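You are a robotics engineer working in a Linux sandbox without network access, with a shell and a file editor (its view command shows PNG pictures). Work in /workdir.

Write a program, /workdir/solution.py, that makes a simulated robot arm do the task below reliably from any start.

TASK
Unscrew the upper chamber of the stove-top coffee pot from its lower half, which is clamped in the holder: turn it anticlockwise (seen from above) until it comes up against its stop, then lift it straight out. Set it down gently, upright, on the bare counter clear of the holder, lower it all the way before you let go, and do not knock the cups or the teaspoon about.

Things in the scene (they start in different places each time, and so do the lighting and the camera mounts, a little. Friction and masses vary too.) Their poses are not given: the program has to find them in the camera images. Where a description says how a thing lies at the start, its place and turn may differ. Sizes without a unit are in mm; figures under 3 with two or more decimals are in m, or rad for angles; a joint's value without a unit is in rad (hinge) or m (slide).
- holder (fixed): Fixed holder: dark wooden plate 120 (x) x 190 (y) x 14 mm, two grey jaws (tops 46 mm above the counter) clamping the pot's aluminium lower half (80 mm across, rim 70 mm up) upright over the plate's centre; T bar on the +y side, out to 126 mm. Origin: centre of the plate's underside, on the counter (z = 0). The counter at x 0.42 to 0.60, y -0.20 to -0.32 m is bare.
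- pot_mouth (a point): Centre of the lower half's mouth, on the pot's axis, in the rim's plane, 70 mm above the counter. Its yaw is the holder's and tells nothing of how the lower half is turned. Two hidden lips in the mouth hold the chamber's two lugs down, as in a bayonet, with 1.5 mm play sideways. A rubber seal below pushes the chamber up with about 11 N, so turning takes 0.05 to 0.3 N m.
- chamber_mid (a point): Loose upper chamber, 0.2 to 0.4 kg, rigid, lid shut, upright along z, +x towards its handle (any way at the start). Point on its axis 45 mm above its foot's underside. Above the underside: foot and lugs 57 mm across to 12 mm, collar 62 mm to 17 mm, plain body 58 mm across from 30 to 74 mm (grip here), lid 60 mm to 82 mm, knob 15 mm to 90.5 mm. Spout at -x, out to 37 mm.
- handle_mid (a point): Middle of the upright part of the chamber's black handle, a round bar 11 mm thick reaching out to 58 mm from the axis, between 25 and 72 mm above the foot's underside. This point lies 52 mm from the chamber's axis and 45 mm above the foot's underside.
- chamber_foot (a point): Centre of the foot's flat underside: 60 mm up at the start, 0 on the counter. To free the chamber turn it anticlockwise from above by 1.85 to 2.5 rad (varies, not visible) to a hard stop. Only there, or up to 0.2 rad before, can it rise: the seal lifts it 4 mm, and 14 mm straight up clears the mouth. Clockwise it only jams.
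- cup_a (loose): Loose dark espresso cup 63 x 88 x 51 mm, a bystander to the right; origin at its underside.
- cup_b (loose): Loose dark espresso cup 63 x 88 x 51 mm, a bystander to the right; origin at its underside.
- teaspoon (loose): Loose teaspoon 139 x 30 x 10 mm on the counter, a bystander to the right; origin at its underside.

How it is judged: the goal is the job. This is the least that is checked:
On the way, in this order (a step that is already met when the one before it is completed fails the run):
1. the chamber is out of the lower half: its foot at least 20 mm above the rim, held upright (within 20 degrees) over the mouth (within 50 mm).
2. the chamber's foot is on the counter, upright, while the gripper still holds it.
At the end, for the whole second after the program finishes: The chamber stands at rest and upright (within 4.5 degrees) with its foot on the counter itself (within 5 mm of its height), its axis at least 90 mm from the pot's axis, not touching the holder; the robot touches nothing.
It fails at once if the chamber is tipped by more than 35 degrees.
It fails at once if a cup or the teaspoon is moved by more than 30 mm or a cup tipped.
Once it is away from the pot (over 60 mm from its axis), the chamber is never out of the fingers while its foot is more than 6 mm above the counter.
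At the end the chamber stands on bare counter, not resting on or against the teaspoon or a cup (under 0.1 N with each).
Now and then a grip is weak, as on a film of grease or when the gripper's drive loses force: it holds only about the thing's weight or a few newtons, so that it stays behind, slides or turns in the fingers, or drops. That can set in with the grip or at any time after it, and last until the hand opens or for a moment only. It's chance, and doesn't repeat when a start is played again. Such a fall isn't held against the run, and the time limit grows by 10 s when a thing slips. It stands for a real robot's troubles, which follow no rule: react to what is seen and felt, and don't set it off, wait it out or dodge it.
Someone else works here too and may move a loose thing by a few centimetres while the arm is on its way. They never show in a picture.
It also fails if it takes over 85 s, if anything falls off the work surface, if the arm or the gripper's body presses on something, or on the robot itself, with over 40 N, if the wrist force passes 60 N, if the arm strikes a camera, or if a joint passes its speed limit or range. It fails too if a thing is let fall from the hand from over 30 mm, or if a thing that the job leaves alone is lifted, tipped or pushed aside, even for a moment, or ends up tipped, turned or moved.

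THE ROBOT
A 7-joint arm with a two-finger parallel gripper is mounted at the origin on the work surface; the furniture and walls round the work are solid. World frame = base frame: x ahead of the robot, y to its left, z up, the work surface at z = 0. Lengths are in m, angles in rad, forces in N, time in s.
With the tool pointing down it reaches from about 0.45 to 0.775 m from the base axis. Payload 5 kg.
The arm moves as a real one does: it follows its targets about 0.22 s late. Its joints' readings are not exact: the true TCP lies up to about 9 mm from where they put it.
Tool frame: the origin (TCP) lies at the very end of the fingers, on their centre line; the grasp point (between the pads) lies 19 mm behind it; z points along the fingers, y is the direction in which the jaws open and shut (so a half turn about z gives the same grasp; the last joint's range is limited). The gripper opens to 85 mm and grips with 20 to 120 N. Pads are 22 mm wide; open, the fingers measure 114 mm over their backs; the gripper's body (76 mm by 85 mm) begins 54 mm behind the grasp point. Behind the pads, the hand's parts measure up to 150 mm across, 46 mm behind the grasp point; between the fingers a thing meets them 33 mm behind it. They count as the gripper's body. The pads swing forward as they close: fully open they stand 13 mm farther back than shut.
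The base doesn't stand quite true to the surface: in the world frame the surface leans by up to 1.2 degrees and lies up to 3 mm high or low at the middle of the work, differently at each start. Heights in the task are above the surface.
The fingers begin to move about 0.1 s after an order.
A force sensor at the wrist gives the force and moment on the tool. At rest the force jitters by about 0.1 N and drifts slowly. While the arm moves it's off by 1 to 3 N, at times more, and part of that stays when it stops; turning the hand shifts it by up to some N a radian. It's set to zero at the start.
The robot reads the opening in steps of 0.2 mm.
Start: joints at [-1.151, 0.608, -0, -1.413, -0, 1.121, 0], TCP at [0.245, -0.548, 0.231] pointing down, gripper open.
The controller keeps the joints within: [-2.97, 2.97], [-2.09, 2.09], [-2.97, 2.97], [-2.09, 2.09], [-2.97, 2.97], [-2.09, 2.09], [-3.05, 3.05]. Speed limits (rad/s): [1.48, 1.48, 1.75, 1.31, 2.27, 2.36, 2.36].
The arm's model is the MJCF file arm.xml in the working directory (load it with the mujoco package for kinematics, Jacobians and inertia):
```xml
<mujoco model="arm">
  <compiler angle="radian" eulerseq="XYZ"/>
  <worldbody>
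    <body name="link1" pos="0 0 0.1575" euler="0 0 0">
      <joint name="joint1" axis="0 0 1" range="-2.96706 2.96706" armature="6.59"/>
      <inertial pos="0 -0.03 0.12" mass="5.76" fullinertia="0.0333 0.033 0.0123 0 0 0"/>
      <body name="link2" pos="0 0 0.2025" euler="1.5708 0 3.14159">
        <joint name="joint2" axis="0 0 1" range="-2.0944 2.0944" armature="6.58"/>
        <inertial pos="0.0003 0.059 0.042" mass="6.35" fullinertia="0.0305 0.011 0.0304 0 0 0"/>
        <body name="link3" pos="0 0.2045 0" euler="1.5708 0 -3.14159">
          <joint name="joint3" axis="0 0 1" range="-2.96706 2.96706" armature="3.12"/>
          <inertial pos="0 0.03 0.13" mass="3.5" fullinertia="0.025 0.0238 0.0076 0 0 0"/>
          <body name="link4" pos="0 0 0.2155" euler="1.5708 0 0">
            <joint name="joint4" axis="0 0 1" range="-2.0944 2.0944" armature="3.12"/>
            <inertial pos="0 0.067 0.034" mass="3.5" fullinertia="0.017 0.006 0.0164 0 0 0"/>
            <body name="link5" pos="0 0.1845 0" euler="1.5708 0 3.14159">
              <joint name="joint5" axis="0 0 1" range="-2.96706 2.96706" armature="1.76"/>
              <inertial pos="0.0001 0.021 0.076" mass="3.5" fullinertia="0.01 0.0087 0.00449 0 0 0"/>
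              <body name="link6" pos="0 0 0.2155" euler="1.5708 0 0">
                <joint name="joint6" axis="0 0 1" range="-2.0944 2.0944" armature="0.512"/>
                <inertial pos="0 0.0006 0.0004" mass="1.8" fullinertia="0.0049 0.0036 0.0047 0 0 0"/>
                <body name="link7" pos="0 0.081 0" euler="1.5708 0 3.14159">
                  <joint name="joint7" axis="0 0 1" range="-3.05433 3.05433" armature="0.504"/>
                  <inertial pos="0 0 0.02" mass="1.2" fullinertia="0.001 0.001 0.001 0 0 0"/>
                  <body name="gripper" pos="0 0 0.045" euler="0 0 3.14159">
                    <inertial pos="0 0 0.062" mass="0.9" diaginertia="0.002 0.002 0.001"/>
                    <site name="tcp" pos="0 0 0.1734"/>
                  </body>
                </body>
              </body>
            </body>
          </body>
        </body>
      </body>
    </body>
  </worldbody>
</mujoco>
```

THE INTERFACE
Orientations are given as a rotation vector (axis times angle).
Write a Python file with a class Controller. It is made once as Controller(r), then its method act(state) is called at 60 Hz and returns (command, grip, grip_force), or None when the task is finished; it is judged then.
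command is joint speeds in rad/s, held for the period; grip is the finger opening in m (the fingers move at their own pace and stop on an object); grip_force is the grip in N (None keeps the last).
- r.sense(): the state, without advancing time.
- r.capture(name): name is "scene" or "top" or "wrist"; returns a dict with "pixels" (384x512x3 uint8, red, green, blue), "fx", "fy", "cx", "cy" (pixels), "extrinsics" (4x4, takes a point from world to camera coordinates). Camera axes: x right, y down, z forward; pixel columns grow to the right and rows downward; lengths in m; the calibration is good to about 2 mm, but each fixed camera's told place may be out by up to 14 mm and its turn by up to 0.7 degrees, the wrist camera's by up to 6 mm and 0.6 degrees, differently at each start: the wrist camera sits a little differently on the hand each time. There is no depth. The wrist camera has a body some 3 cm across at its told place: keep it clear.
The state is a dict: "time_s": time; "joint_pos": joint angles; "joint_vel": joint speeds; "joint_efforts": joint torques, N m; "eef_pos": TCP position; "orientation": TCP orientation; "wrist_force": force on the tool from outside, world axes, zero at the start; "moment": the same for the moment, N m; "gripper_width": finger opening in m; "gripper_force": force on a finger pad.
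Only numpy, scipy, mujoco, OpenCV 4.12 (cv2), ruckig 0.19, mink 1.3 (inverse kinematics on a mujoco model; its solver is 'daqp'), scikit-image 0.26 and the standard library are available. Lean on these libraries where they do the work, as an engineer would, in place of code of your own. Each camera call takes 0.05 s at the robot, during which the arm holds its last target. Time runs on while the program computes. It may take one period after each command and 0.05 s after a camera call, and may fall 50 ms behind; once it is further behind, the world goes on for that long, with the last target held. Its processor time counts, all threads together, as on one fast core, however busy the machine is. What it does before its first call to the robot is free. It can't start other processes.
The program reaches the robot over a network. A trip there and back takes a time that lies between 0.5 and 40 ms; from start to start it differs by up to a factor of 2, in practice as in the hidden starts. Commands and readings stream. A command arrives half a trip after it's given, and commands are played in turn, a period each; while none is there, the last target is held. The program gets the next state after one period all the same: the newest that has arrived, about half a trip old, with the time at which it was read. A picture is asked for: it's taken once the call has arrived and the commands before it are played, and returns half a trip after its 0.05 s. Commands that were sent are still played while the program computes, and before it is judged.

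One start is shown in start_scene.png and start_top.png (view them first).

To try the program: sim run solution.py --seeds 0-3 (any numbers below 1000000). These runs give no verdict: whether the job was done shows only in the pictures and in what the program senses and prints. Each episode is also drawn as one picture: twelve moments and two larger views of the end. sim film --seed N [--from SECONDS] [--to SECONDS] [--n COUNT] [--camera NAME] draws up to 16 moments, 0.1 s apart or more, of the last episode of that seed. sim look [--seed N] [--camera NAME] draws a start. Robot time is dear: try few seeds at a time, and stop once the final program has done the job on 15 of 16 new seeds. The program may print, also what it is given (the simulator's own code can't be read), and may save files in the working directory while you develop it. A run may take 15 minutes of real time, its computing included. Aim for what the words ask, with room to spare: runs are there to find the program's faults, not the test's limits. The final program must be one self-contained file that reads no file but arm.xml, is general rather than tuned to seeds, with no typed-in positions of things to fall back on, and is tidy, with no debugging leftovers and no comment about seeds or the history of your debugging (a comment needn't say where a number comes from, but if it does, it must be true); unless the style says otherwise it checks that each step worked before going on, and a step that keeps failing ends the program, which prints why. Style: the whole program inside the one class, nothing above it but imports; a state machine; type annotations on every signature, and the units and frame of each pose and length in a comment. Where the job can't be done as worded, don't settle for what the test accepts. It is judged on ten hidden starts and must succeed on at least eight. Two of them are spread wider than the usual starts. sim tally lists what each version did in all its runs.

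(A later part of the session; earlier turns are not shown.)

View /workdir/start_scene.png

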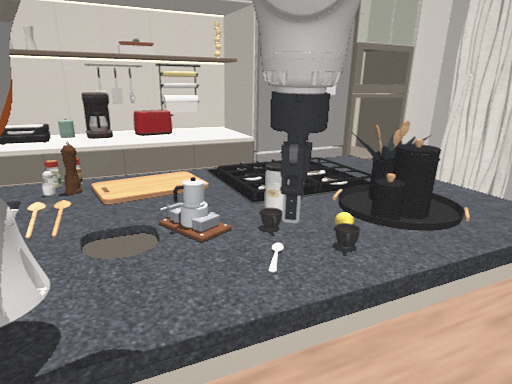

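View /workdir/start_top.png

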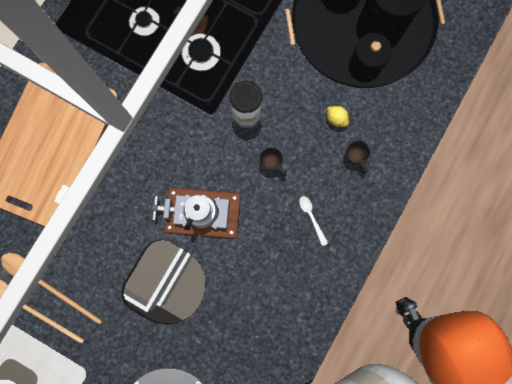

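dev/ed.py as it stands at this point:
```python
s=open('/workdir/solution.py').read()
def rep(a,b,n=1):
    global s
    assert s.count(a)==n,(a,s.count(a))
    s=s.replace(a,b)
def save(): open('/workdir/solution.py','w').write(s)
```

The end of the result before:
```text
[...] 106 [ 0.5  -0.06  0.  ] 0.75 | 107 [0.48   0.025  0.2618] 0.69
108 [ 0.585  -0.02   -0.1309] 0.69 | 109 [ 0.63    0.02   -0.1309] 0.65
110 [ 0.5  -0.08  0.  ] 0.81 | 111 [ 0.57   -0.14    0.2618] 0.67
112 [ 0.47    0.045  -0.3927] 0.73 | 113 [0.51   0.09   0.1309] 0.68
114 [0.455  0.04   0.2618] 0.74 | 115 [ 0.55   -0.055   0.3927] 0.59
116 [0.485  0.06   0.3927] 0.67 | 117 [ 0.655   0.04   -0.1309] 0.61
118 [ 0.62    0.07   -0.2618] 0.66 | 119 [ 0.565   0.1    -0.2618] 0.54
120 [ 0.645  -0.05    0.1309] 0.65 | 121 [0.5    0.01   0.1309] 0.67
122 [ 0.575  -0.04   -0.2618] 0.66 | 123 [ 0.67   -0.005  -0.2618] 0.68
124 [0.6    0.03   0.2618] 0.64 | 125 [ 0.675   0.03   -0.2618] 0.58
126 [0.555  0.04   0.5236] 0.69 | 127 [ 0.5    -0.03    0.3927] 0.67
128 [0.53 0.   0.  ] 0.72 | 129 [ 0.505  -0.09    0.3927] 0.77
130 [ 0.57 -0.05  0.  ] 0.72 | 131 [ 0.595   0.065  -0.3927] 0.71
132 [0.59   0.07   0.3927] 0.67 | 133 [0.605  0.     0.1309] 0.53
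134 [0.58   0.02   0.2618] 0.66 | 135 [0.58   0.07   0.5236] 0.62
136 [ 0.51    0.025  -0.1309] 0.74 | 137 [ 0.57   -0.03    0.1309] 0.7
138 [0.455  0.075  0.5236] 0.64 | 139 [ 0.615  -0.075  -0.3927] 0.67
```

```bash
cd /workdir; sed -n 1,400p solution.py; awk 'length>120' solution.py
```

```text
from collections.abc import Generator, Iterator
from typing import Any

import cv2
import mink
import mujoco
import numpy as np
from ruckig import InputParameter, OutputParameter, Result, Ruckig
from scipy.optimize import least_squares
from scipy.spatial.transform import Rotation


class Controller:
    """Unscrews the coffee pot's upper chamber and stands it on the counter.

    A state machine: find_holder, measure_pot, touch_knob, grasp, turn, lift, carry, set_down, release.
    After a slip it goes through put_back and find_again to a new grasp. Each state is a generator
    that yields once per control period and returns the name of the next state.

    Units are m, rad, N and s. Points are in the base frame, as the joint readings give it, unless noted.
    A pose is (x, y, z, yaw) of the TCP with the tool pointing down; yaw is the heading of the tool's
    x axis, the side the wrist camera is on. Twist is yaw less the TCP's bearing from the base axis,
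    which is minus joint 7.
    """

    State = Generator[None, None, str]
    Picture = dict[str, Any]

    DT = 1 / 60  # s
    JOINT_SPEEDS = 0.85 * np.array([1.48, 1.48, 1.75, 1.31, 2.27, 2.36, 2.36])  # rad/s
    MAX_TWIST = 2.95  # rad
    REACH = (0.425, 0.785)  # m from the base axis, with the tool pointing down
    MAX_TRIES = 5  # setbacks of one kind that end the program
    UP = np.array([0.0, 0.0, 1.0])  # base frame

    # Chamber, m above its foot's underside.
    KNOB_TOP = 0.0905
    KNOB_MID = 0.084
    GRIP_HEIGHT = 0.038  # of the TCP: the pads lie on the plain body and the lid clears the hand
    # Handle's centre line in the chamber's frame: (m from the axis, m above the foot's underside).
    HANDLE = np.array([(0.034, 0.068), (0.039, 0.068), (0.044, 0.068), (0.049, 0.067),
                       (0.052, 0.062), (0.052, 0.053), (0.052, 0.044)])

    # Heights, m above the counter.
    PLATE_TOP = 0.014
    FOOT_LOCKED = 0.060
    FOOT_ON_SEAL = 0.064
    FOOT_CARRIED = 0.100  # 30 mm over the rim

    PLATE_HALF = np.array([0.060, 0.095])  # m, holder frame
    BARE = np.array([(0.42, -0.32), (0.60, -0.20)])  # m, base frame: corners of the counter given as bare

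    STOP_NEAREST, STOP_FARTHEST = 1.85, 2.5  # rad, anticlockwise from the chamber's start
    OPEN = 0.085  # m
    GRIP, FULL_GRIP = 45.0, 120.0  # N
    SLIP = 0.003  # m, slide in the fingers that counts as a slip
    MAX_SLIDE = 0.035  # m, slide that leaves only the lid's edge between the pads

    def __init__(self, r: Any) -> None:
        self.robot = r
        model = mujoco.MjModel.from_xml_path("arm.xml")
        self.arm = mink.Configuration(model)  # holds the joint targets
        self.tcp_task = mink.FrameTask("tcp", "site", position_cost=1.0, orientation_cost=1.0)
        self.elbow_task = mink.PostureTask(model, cost=0.05 * np.eye(7)[2])
        self.elbow_task.set_target(np.zeros(7))
        self.limits = [mink.ConfigurationLimit(model, min_distance_from_limits=0.02)]

        self.sensed = r.sense()
        self.arm.update(np.array(self.sensed["joint_pos"]))
        self.pose = self._sensed_pose()  # commanded pose; m and rad, base frame
        self.opening = self.OPEN  # m
        self.squeeze = self.GRIP  # N

        self.mount = np.zeros(6)  # wrist camera's correction: shift (m), rotation vector (rad), camera frame
        self.plate = np.zeros(3)  # holder as the top camera sees it: x, y (m), yaw (rad), base frame
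        self.pot = np.zeros(2)  # pot's axis; m, base frame
        self.counter = 0.0  # counter's height at the pot; m, base frame
        self.knob = np.zeros(3)  # knob's middle when last seen standing; m, base frame
        self.knob_to_foot = self.KNOB_MID  # m, from the knob as seen down to the foot as felt
        self.handle = 0.0  # handle's heading when last seen; rad, base frame
        self.first_handle = 0.0  # the same at the start
        self.spot = np.zeros(2)  # where to set the chamber down; m, base frame
        self.grasp_view = np.eye(4)  # wrist camera's extrinsics at the grasp; m, base to camera frame
        self.grasp_knob = np.zeros(3)  # knob at the grasp; m, base frame
        self.slide = 0.0  # m the chamber has slid down in the fingers since the grasp
        self.next_look = 0.0  # s

        self.states = {
            "find_holder": self._find_holder, "measure_pot": self._measure_pot, "touch_knob": self._touch_knob,
            "grasp": self._grasp, "turn": self._turn, "lift": self._lift, "carry": self._carry,
            "set_down": self._set_down, "release": self._release, "put_back": self._put_back,
            "find_again": self._find_again,
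        }
        self.setbacks: dict[str, int] = {}
        self.state = "find_holder"
        self.steps = self.states[self.state]()

    def act(self, state: dict[str, Any]) -> tuple[np.ndarray, float, float] | None:
        """Runs the current state for one period; returns joint speeds (rad/s), opening (m) and grip (N)."""
        self.sensed = state
        while self.state in self.states:
            try:
                next(self.steps)
                return self._joint_speeds(), self.opening, self.squeeze
            except StopIteration as end:
                self.state = end.value
                if self.state in self.states:
                    self.steps = self.states[self.state]()
        return None

    def _setback(self, why: str, recovery: str) -> str:
        """Names the state that recovers from a failed step, or gives up if it keeps failing."""
        self.setbacks[why] = self.setbacks.get(why, 0) + 1
        if self.setbacks[why] >= self.MAX_TRIES:
            print(f"Giving up after {self.MAX_TRIES} tries: {why}.")
            return "failed"
        print(f"{self.sensed['time_s']:.1f} s: {why}; trying again.")
        return recovery

    # ---------------------------------------------------------------- states

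    def _find_holder(self) -> State:
        """Finds the holder roughly, with the top camera."""
        yield from self._wait(0.1)
        plate = self._see_plate(self.robot.capture("top"))
        if plate is None:
            return self._setback("the holder is not in the top picture", "find_holder")
        self.plate = plate
        return "measure_pot"

    def _measure_pot(self) -> State:
        """Circles the wrist camera over the knob to fit the pot's axis, the camera's mount and the handle."""
        knob = np.append(self.plate[:2], self.FOOT_LOCKED + self.KNOB_MID)
        sideways = np.cross(self.UP, knob) / np.linalg.norm(knob[:2])
        sightings = []
        shift = 0.4 * min(sum(self.setbacks.values()), 4)  # rad: a new try gets new views
        # Each view: TCP's height over the knob (m), its offset sideways (m), twist (rad).
        for height, side, twist in ((0.09, 0.0, 1.2), (0.035, 0.03, 1.2), (0.035, -0.03, 1.2),
                                    (0.025, 0.0, -0.6), (0.025, 0.0, -2.4)):
            picture = yield from self._view_from(knob + height * self.UP + side * sideways, twist + shift)
            pixel = self._see_knob(picture, knob, 0.02 if sightings else 0.06)
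            if pixel is None:
                return self._setback("the knob is not in the wrist picture", "measure_pot")
            sightings.append((picture, pixel))
            knob, self.mount, misfit = self._fit_knob(sightings, knob, fit_mount=True)
        handle = self._see_handle([picture for picture, _ in sightings], knob)
        if misfit > 2.5 or handle is None:
            return self._setback("the views of the pot do not agree", "measure_pot")
        self.knob, self.pot = knob, knob[:2]
        self.handle = self.first_handle = handle
        return "touch_knob"

    def _touch_knob(self) -> State:
        """Feels the knob's height with shut fingers; the camera alone leaves it some mm in doubt."""
        seen = self.knob + (self.KNOB_TOP - self.KNOB_MID) * self.UP
        self.opening = 0.0
        yield from self._move(self._pose_at(seen + 0.015 * self.UP, self._grasp_twist()))
        yield from self._move_fingers(0.0)
        touched = yield from self._feel_down(seen[2] + 0.007, seen[2] - 0.011)
        top = self.sensed["eef_pos"][2]
        yield from self._move_to_height(top + 0.006, 0.05)
        yield from self._wait(0.15)
        self.opening = self.OPEN
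        if not touched:
            return self._setback("the knob is not where it was seen", "measure_pot")
        self.counter = top - self.KNOB_TOP - self.FOOT_LOCKED
        self.knob_to_foot = self.knob[2] - (top - self.KNOB_TOP)
        return "grasp"

    def _grasp(self) -> State:
        """Grips the body from above, with the jaws square to the handle."""
        foot = self.knob - self.knob_to_foot * self.UP
        twist = self._grasp_twist()
        yield from self._move(self._pose_at(np.append(foot[:2], self.pose[2]), twist))
        yield from self._move_fingers(self.OPEN)
        free = self.sensed["wrist_force"]
        for _ in self._move(self._pose_at(foot + self.GRIP_HEIGHT * self.UP, twist), 0.05):
            yield
            if self._force_change(free) > 10:
                self._halt()
                return self._setback("the fingers met something on the way down", "find_again")
        yield from self._wait(0.2)
        for opening in np.linspace(0.072, 0.052, 36):  # the pads meet the body slowly
            self.opening = opening
            yield
        self.opening = 0.0
        yield from self._wait(0.4)

        picture = self.robot.capture("wrist")
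        pixel = self._see_knob(picture, self.knob, 0.01, held=True)
        if pixel is None or not self._holding():
            return self._setback("the chamber is not in the fingers", "find_again")
        eye, ray = self._ray(picture, pixel)
        self.grasp_view, self.slide = picture["extrinsics"], 0.0
        self.grasp_knob = eye + ray * (self.knob[2] - eye[2]) / ray[2]
        in_mouth = self._over_pot(foot) and foot[2] - self.counter < self.FOOT_ON_SEAL + 0.004
        return "turn" if in_mouth else "lift"

    def _turn(self) -> State:
        """Turns anticlockwise until the stop is felt, giving way to sideways forces."""
        turned = self._wrap(self.handle - self.first_handle - 2.0) + 2.0  # rad, before this grasp
        start = self.pose[3] - turned  # rad, the yaw that goes with the chamber's start
        last = min(start + max(self.STOP_FARTHEST, turned) + 0.15, self._bearing(self.pose) + self.MAX_TWIST)
        rate, overrun = 0.0, 0.0  # rad/s; s spent at the last yaw
        while overrun < 0.4:
            near_stop = self.pose[3] - start > self.STOP_NEAREST - 0.2
            rate += np.clip((0.25 if near_stop else 0.8) - rate, -3 * self.DT, 3 * self.DT)
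            self.pose[3] = min(self.pose[3] + rate * self.DT, last)
            overrun += self.DT if self.pose[3] >= last else 0.0
            push = self.sensed["wrist_force"][:2]
            self.pose[:2] += 0.00015 * (push - np.clip(push, -4, 4)) * self.DT
            yield
            if np.linalg.norm(self.sensed["wrist_force"]) > 35:
                self._halt()
                return self._setback("the chamber binds as it turns", "find_again")
            if self.sensed["moment"][2] < (-0.65 if near_stop else -1.0):
                self.pose[3] = self._sensed_pose()[3] - 0.07  # inside the 0.2 rad in which it can rise
                yield from self._wait(0.5)
                if self._watch_grip(now=True):
                    return self._setback("the chamber shifted in the fingers as it was turned", "find_again")
                return "lift"
        return self._setback("no stop was felt, so the chamber turned in the fingers", "find_again")

    def _lift(self) -> State:
        """Chooses a place on the counter, then lifts the chamber straight up, checking that it comes."""
        if self._over_pot(self.pose):
            spot = self._see_free_spot(self.robot.capture("top"))
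            if spot is None:
                yield from self._wait(1.0)
                return self._setback("the counter has no free place", "lift")
            self.spot = spot
        start = self.pose[2]
        at_spot = np.linalg.norm(self.pose[:2] - self.spot) < 0.03
        top = start + 0.015 if at_spot else self._tcp_height(self.FOOT_CARRIED)
        # The slow first stage finds out gently whether the lips still hold the lugs.
        for height, speed in ((start + 0.004, 0.006), (top, 0.03)):
            for _ in self._move_to_height(height, speed):
                yield
                if self.sensed["wrist_force"][2] < -14:
                    self._halt()
                    yield from self._move_to_height(start, 0.02)
                    return self._setback("the chamber will not rise", "find_again")
                if height == top and self._watch_grip():
                    return self._setback("the chamber slipped as it was lifted", "put_back")
        yield from self._wait(0.3)
        if self._watch_grip(now=True):
            return self._setback("the chamber slipped as it was lifted", "put_back")
        return "carry"

    def _carry(self) -> State:
        """Carries the chamber level to its place, then straight down towards the counter."""
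        hanging = self.sensed["wrist_force"]
        for _ in self._move(self._pose_at(np.append(self.spot, self.pose[2]), self._twist(self.pose)), 0.25):
            yield
            self._watch_grip()
            if not self._holding():
                return self._dropped()
            if self._force_change(hanging) > 15:
                self._halt()
                yield from self._move_to_height(self.pose[2] + 0.02, 0.05)
                return self._setback("the chamber met something on the way", "carry")
        # Speed is safe only while even a chamber that has slid to the fingertips stays clear of the counter.
        safe = self.counter + self._counter_doubt() + self.GRIP_HEIGHT + self.MAX_SLIDE
        for _ in self._move_to_height(min(self.pose[2], safe), 0.12):
            yield
            self._watch_grip()
            if not self._holding():
                return self._dropped()
        return "set_down"

    def _set_down(self) -> State:
        """Lowers the chamber slowly until the counter bears it."""
        # Deep enough for the hand to come down on the lid, should the fingers only slide.
        lowest = self.counter + self.GRIP_HEIGHT - self._counter_doubt() - 0.008
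        self._watch_grip(now=True)
        touched = yield from self._feel_down(self._tcp_height(self._counter_doubt()), lowest)
        if not self._holding():
            return self._dropped()
        if not touched:
            yield from self._move_to_height(self._tcp_height(self._counter_doubt()), 0.03)
            return self._setback("the counter was not felt", "set_down")
        self._watch_grip(now=True)
        if self.pose[2] > self._tcp_height(self._counter_doubt() + 0.003):
            yield from self._move_to_height(self.pose[2] + 0.005, 0.02)
            return self._setback("the chamber came to rest above the counter", "set_down")
        return "release"

    def _release(self) -> State:
        """Lets go, withdraws upwards and checks that the chamber stands where it was put."""
        self.knob = self.pose[:3] + (self.knob_to_foot - self.GRIP_HEIGHT - self.slide) * self.UP
        yield from self._move_fingers(self.OPEN)
        picture = yield from self._view_from(self.knob + 0.05 * self.UP, self._twist(self.pose))
        if self._see_knob(picture, self.knob, 0.008) is None:
            return self._setback("the chamber does not stand where it was put", "find_again")
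        print("Done: the chamber stands on the counter.")
        return "done"

    def _put_back(self) -> State:
        """Returns a slipping chamber to where it was lifted from, so that it can be gripped afresh."""
        self._halt()
        seated = self._tcp_height(self.knob[2] - self.knob_to_foot - self.counter)
        if self._holding() and self.pose[2] > seated + 0.005:
            yield from self._feel_down(seated + 0.004, seated - 0.003)
        return "find_again"

    def _find_again(self) -> State:
        """Lets go and finds the chamber and its handle anew, from two or three sides."""
        yield from self._move_fingers(self.OPEN)
        height = self.counter + self.FOOT_LOCKED + self.KNOB_TOP + 0.04  # m, TCP clear of the chamber anywhere
        yield from self._move_to_height(height, 0.12)
        twist = self._twist(self.pose)
        views = np.clip(self._wrap(twist + np.array([0.0, 2.1, -2.1])), -self.MAX_TWIST, self.MAX_TWIST)
        knob, sightings = self.knob, []
        for view in views[np.argsort(np.abs(views - twist))]:
            picture = yield from self._view_from(np.append(knob[:2], height), view)
            pixel = self._see_knob(picture, knob, 0.07 if sightings else 0.11)
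            if pixel is None:
                continue
            sightings.append((picture, pixel))
            knob, _, misfit = self._fit_knob(sightings, knob, fit_mount=False)
            handle = self._see_handle([picture for picture, _ in sightings], knob)
            standing = -0.02 < knob[2] - self.knob_to_foot - self.counter < 0.085
            if len(sightings) >= 2 and misfit < 3.0 and standing and handle is not None:
                self.knob, self.handle = knob, handle
                return "grasp"
        return self._setback("no upright chamber is in sight", "find_again")

    # ---------------------------------------------------------------- the chamber in the hand

    def _holding(self) -> bool:
        """Whether the fingers stand at the chamber's width."""
        return 0.050 < self.sensed["gripper_width"] < 0.066

    def _watch_grip(self, now: bool = False) -> bool:
        """Measures the slide, five times a second or now, and tightens a slipping grip; True if it has slipped."""
        if now or self.sensed["time_s"] >= self.next_look:
            self.next_look = self.sensed["time_s"] + 0.2
            # The camera rides on the hand, so the picture is read as if the hand had not moved since the grasp.
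            picture = {**self.robot.capture("wrist"), "extrinsics": self.grasp_view}
            pixel = self._see_knob(picture, self.grasp_knob - self.slide * self.UP, 0.028, held=True)
            if pixel is not None:
                eye, ray = self._ray(picture, pixel)
                reach = np.linalg.norm((self.grasp_knob - eye)[:2]) / np.linalg.norm(ray[:2])
                self.slide = self.grasp_knob[2] - (eye + reach * ray)[2]
        if self.slide > self.SLIP:
            self.squeeze = self.FULL_GRIP
        return abs(self.slide) > self.SLIP or not self._holding()

    def _dropped(self) -> str:
        """Notes that the chamber should now be on the counter under the hand."""
        self.knob = np.append(self.sensed["eef_pos"][:2], self.counter + self.knob_to_foot)
        self._halt()
        return self._setback("the chamber fell from the fingers", "find_again")

    def _tcp_height(self, foot: float) -> float:
        """TCP's z (m, base frame) that puts the held chamber's foot this far (m) above the counter."""
        return self.counter + foot + self.GRIP_HEIGHT + self.slide

    def _counter_doubt(self) -> float:
        """How far (m) the counter at the chosen place may lie from its height at the pot, given its lean."""
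        return 0.007 + np.radians(1.2) * np.linalg.norm(self.spot - self.pot)

    def _over_pot(self, point: np.ndarray) -> bool:
        """Whether a point (m, base frame) lies over the pot's mouth."""
        return bool(np.linalg.norm(point[:2] - self.pot) < 0.015)

    def _grasp_twist(self) -> float:
        """Twist (rad) that lines the tool's x axis up with the handle and leaves joint 7 room for the turn."""
        return (self.handle - self._bearing(self.knob) + self.MAX_TWIST) % np.pi - self.MAX_TWIST

    # ---------------------------------------------------------------- motion

    @staticmethod
    def _wrap(angle: float | np.ndarray) -> float | np.ndarray:
        """The angle (rad) brought into -pi to pi."""
        return (angle + np.pi) % (2 * np.pi) - np.pi

    @staticmethod
    def _bearing(point: np.ndarray) -> float:
        """Direction (rad) of a point (m, base frame) from the base axis."""
        return float(np.arctan2(point[1], point[0]))

    def _twist(self, pose: np.ndarray) -> float:
        """Twist (rad) of a pose (m and rad, base frame)."""
        return pose[3] - self._bearing(pose)

    def _pose_at(self, point: np.ndarray, twist: float) -> np.ndarray:
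        """Pose (m and rad, base frame) with this twist and the TCP at a point, or as near as the arm reaches."""
        radius = np.linalg.norm(point[:2])
        x, y = point[:2] * np.clip(radius, *self.REACH) / radius
        return np.array([x, y, point[2], self._bearing(point) + twist])

    def _sensed_pose(self) -> np.ndarray:
        """Pose (m and rad, base frame) by the joint readings."""
        joints = self.sensed["joint_pos"]
        tool_x = Rotation.from_rotvec(self.sensed["orientation"]).apply([1, 0, 0])
        rough = joints[0] - joints[6]
        return np.append(self.sensed["eef_pos"], rough + self._wrap(self._bearing(tool_x) - rough))

    def _force_change(self, before: np.ndarray) -> float:
```

```bash
cd /workdir/dev; cat > e5.py <<'E'
from ed import *
rep("self._counter_doubt() - 0.008","self._counter_doubt() - 0.012")
rep("# of the TCP: the pads lie on the plain body and the lid clears the hand","# of the TCP: the pads take the body's upper part and the lid clears the hand")
rep('''Twist is yaw less the TCP's bearing from the base axis,
    which is minus joint 7.''','''Twist is yaw less the TCP's bearing from the base axis;
    it equals minus joint 7.''')
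rep("0.052, 36):  # the pads meet the body slowly","0.052, 36):  # m; the pads meet the body slowly")
rep("+ 2.0  # rad, before this grasp","+ 2.0  # rad, before this grasp; -1.1 to 5.1")
rep("* self.DT\n            yield\n            if np.linalg.norm","* self.DT  # m/s per N beyond 4 N\n            yield\n            if np.linalg.norm")
rep("(-0.65 if near_stop else -1.0):","(-0.65 if near_stop else -1.0):  # N m")
rep("        start = self.pose[2]\n","        start = self.pose[2]  # m, base frame, as is top\n")
rep("self.GRIP_HEIGHT + self.MAX_SLIDE\n","self.GRIP_HEIGHT + self.MAX_SLIDE  # m, base frame\n")
rep("self._counter_doubt() - 0.012\n","self._counter_doubt() - 0.012  # m, base frame\n")
rep("self.knob_to_foot - self.counter)\n        if self._holding()","self.knob_to_foot - self.counter)  # m, base frame\n        if self._holding()")
rep("        foot = self.knob - self.knob_to_foot * self.UP\n","        foot = self.knob - self.knob_to_foot * self.UP  # m, base frame\n")
rep("self.KNOB_MID) * self.UP\n        self.opening","self.KNOB_MID) * self.UP  # knob's top; m, base frame\n        self.opening")
rep("self.FOOT_LOCKED + self.KNOB_MID)\n","self.FOOT_LOCKED + self.KNOB_MID)  # m, base frame\n")
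save()
E
python e5.py; cd ..; awk 'length>120' solution.py; sim run solution.py --seeds 111,114,119,125,129,133,138,139
```

```text
seed 111: ran (39.98 s)
  peaks (forces smoothed over 0.04 s; joint_speed as a share of its limit): {'wrist_N': 9.92, 'joint_speed': 0.72}
  printed:
    Done: the chamber stands on the counter.
seed 114: ran (39.77 s)
  peaks (forces smoothed over 0.04 s; joint_speed as a share of its limit): {'wrist_N': 18.97, 'joint_speed': 0.72}
  printed:
    Done: the chamber stands on the counter.
seed 119: ran (43.27 s)
  peaks (forces smoothed over 0.04 s; joint_speed as a share of its limit): {'wrist_N': 10.94, 'joint_speed': 0.72}
  printed:
    Done: the chamber stands on the counter.
seed 125: ran (67.63 s)
  peaks (forces smoothed over 0.04 s; joint_speed as a share of its limit): {'wrist_N': 9.97, 'joint_speed': 0.72}
  printed:
    25.7 s: no stop was felt, so the chamber turned in the fingers; trying again.
    38.7 s: the chamber shifted in the fingers as it was turned; trying again.
    Done: the chamber stands on the counter.
seed 129: ran (52.44 s)
  peaks (forces smoothed over 0.04 s; joint_speed as a share of its limit): {'wrist_N': 10.5, 'joint_speed': 0.72}
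  printed:
    22.6 s: the chamber slipped as it was lifted; trying again.
    Done: the chamber stands on the counter.
seed 133: ran (41.53 s)
  peaks (forces smoothed over 0.04 s; joint_speed as a share of its limit): {'wrist_N': 9.56, 'joint_speed': 0.72}
  printed:
    Done: the chamber stands on the counter.
seed 138: ran (40.52 s)
  peaks (forces smoothed over 0.04 s; joint_speed as a share of its limit): {'wrist_N': 11.86, 'joint_speed': 0.72}
  printed:
    Done: the chamber stands on the counter.
seed 139: ran (41.97 s)
  peaks (forces smoothed over 0.04 s; joint_speed as a share of its limit): {'wrist_N': 10.46, 'joint_speed': 0.72}
  printed:
    Done: the chamber stands on the counter.
seed 111 drawn, picture: /workdir/pics/film_36_111.png
seed 114 drawn, picture: /workdir/pics/film_36_114.png
seed 119 drawn, picture: /workdir/pics/film_36_119.png
seed 125 drawn, picture: /workdir/pics/film_36_125.png
seed 129 drawn, picture: /workdir/pics/film_36_129.png
seed 133 drawn, picture: /workdir/pics/film_36_133.png
seed 138 drawn, picture: /workdir/pics/film_36_138.png
seed 139 drawn, picture: /workdir/pics/film_36_139.png
8 run
```

```bash
cd /workdir; sim run solution.py --seeds 5000-5007 | grep -v drawn; sim tally solution.py
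python - <<'E'
import cv2,glob,numpy as np
for name,fs in (('a',sorted(glob.glob('pics/film_36_*.png'))),('b',sorted(glob.glob('pics/film_*_500?.png')))):
    t=[]
    for f in fs:
        im=cv2.imread(f); t.append(np.hstack([cv2.resize(np.vstack([im[:225,:300],im[450:675,900:]]),(300,450)),cv2.resize(im[675:],(900,338)).copy() if 0 else cv2.resize(im[675:],(1200,450))]))
    cv2.imwrite(f'dev/{name}.png',cv2.resize(np.vstack([np.hstack(t[i:i+2]) for i in range(0,8,2)]),None,fx=.66,fy=.66,interpolation=cv2.INTER_AREA))
E
```

View /workdir/dev/a.png

View /workdir/dev/b.png

```text
seed 5000: ran (38.58 s)
  peaks (forces smoothed over 0.04 s; joint_speed as a share of its limit): {'wrist_N': 10.17, 'joint_speed': 0.72}
  printed:
    Done: the chamber stands on the counter.
seed 5001: ran (41.63 s)
  peaks (forces smoothed over 0.04 s; joint_speed as a share of its limit): {'wrist_N': 13.07, 'joint_speed': 0.72}
  printed:
    Done: the chamber stands on the counter.
seed 5002: ran (40.48 s)
  peaks (forces smoothed over 0.04 s; joint_speed as a share of its limit): {'wrist_N': 10.78, 'joint_speed': 0.72}
  printed:
    Done: the chamber stands on the counter.
seed 5003: ran (38.63 s)
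  peaks (forces smoothed over 0.04 s; joint_speed as a share of its limit): {'wrist_N': 11.27, 'joint_speed': 0.72}
  printed:
    Done: the chamber stands on the counter.
seed 5004: ran (42.08 s)
  peaks (forces smoothed over 0.04 s; joint_speed as a share of its limit): {'wrist_N': 9.19, 'joint_speed': 0.72}
  printed:
    Done: the chamber stands on the counter.
seed 5005: ran (63.76 s)
  peaks (forces smoothed over 0.04 s; joint_speed as a share of its limit): {'wrist_N': 10.47, 'joint_speed': 0.72}
  printed:
    24.5 s: the chamber shifted in the fingers as it was turned; trying again.
    37.2 s: no stop was felt, so the chamber turned in the fingers; trying again.
    Done: the chamber stands on the counter.
seed 5006: ran (39.98 s)
  peaks (forces smoothed over 0.04 s; joint_speed as a share of its limit): {'wrist_N': 11.27, 'joint_speed': 0.72}
  printed:
    Done: the chamber stands on the counter.
seed 5007: ran (40.26 s)
  peaks (forces smoothed over 0.04 s; joint_speed as a share of its limit): {'wrist_N': 12.18, 'joint_speed': 0.72}
  printed:
    Done: the chamber stands on the counter.
8 run
version 1, dev/probe.py: 1 runs, on seeds 0; peak wrist force 0 N, highest fall 0 mm, largest shift of a thing to be left alone 0 mm
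version 2, dev/survey.py: 3 runs, on seeds 1-3; peak wrist force 1 N, highest fall 0 mm, largest shift of a thing to be left alone 0 mm
version 3, dev/exp.py: 3 runs, on seeds 4-6; peak wrist force 34 N, highest fall 0 mm, largest shift of a thing to be left alone 0 mm
version 4, dev/dbg.py: 4 runs, on seeds 7-10; peak wrist force 15 N, highest fall 0 mm, largest shift of a thing to be left alone 0 mm
version 5, dev/dbg.py: 4 runs, on seeds 1-4; peak wrist force 23 N, highest fall 60 mm, largest shift of a thing to be left alone 0 mm
version 6, dev/dbg.py: 2 runs, on seeds 5-6; peak wrist force 61 N, highest fall 19 mm, largest shift of a thing to be left alone 0 mm
version 7, dev/dbg.py: 1 runs, on seeds 6; peak wrist force 10 N, highest fall 0 mm, largest shift of a thing to be left alone 0 mm
version 8, dev/dbg.py: 8 runs, on seeds 11-18; peak wrist force 11 N, highest fall 0 mm, largest shift of a thing to be left alone 0 mm
version 9, dev/dbg.py: 2 runs, on seeds 5-6; peak wrist force 17 N, highest fall 7 mm, largest shift of a thing to be left alone 0 mm
version 10, solution.py as it stands: 16 runs, on seeds 111,114,119,125,129,133,138-139,5000-5007; peak wrist force 19 N, highest fall 2 mm, largest shift of a thing to be left alone 0 mm
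```

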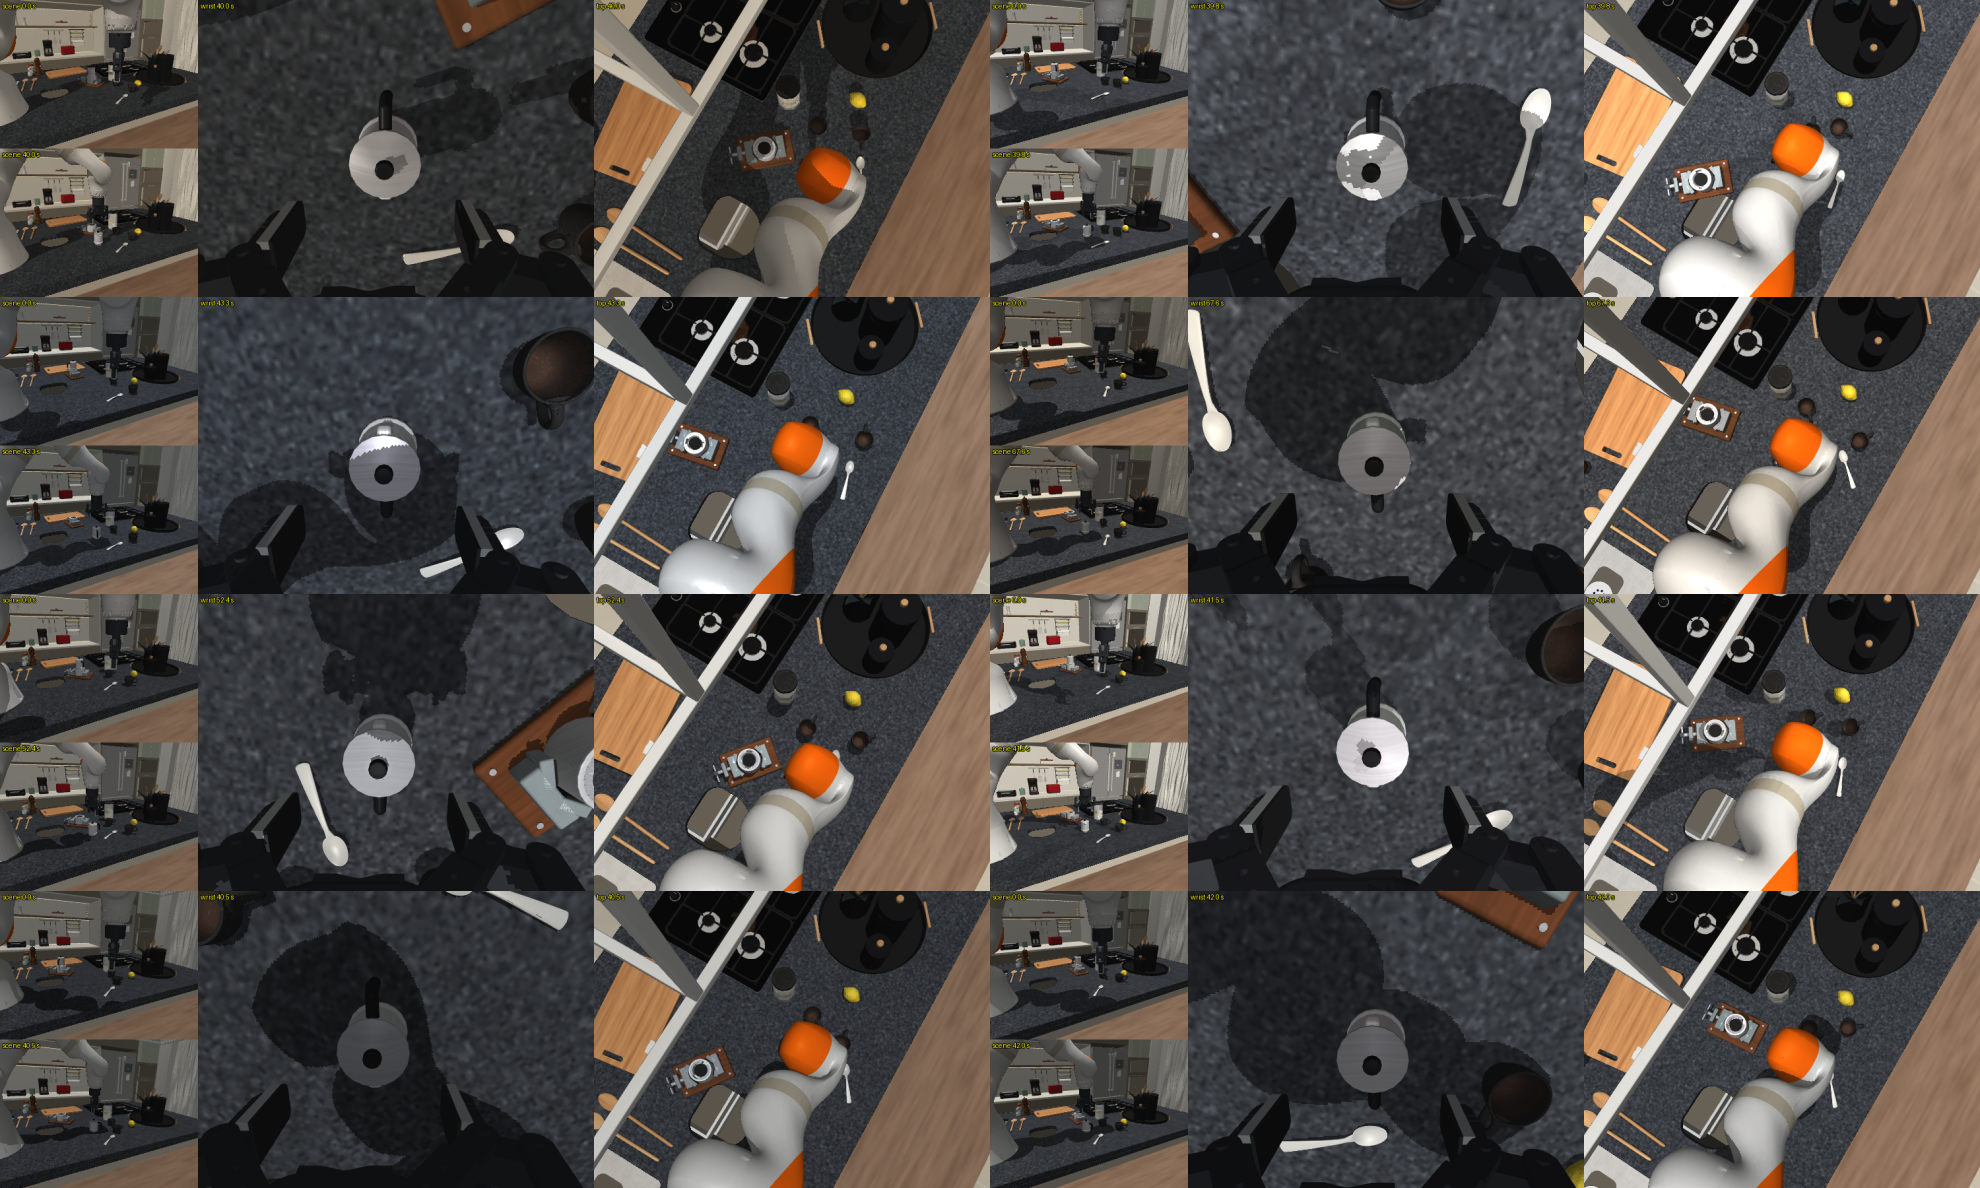

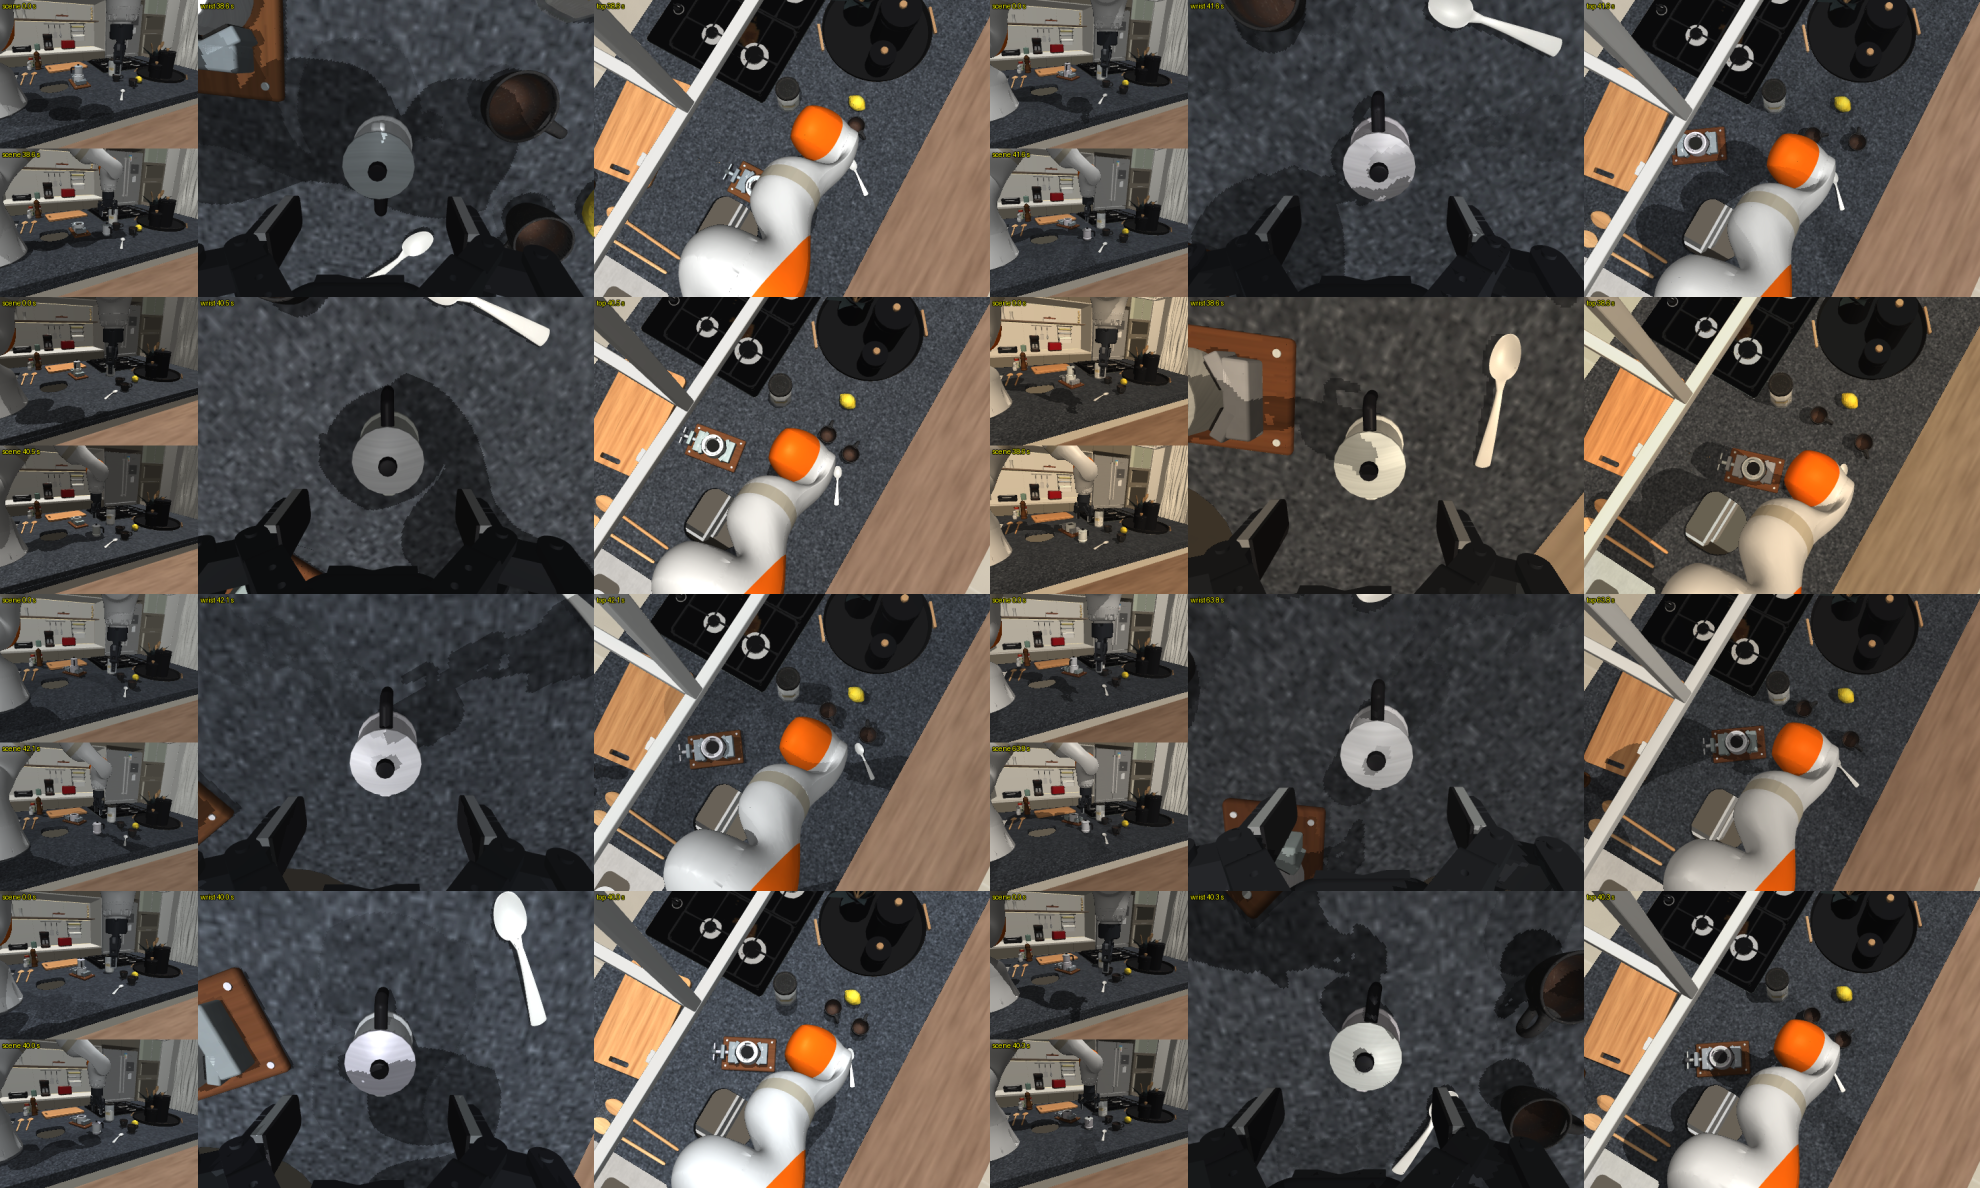

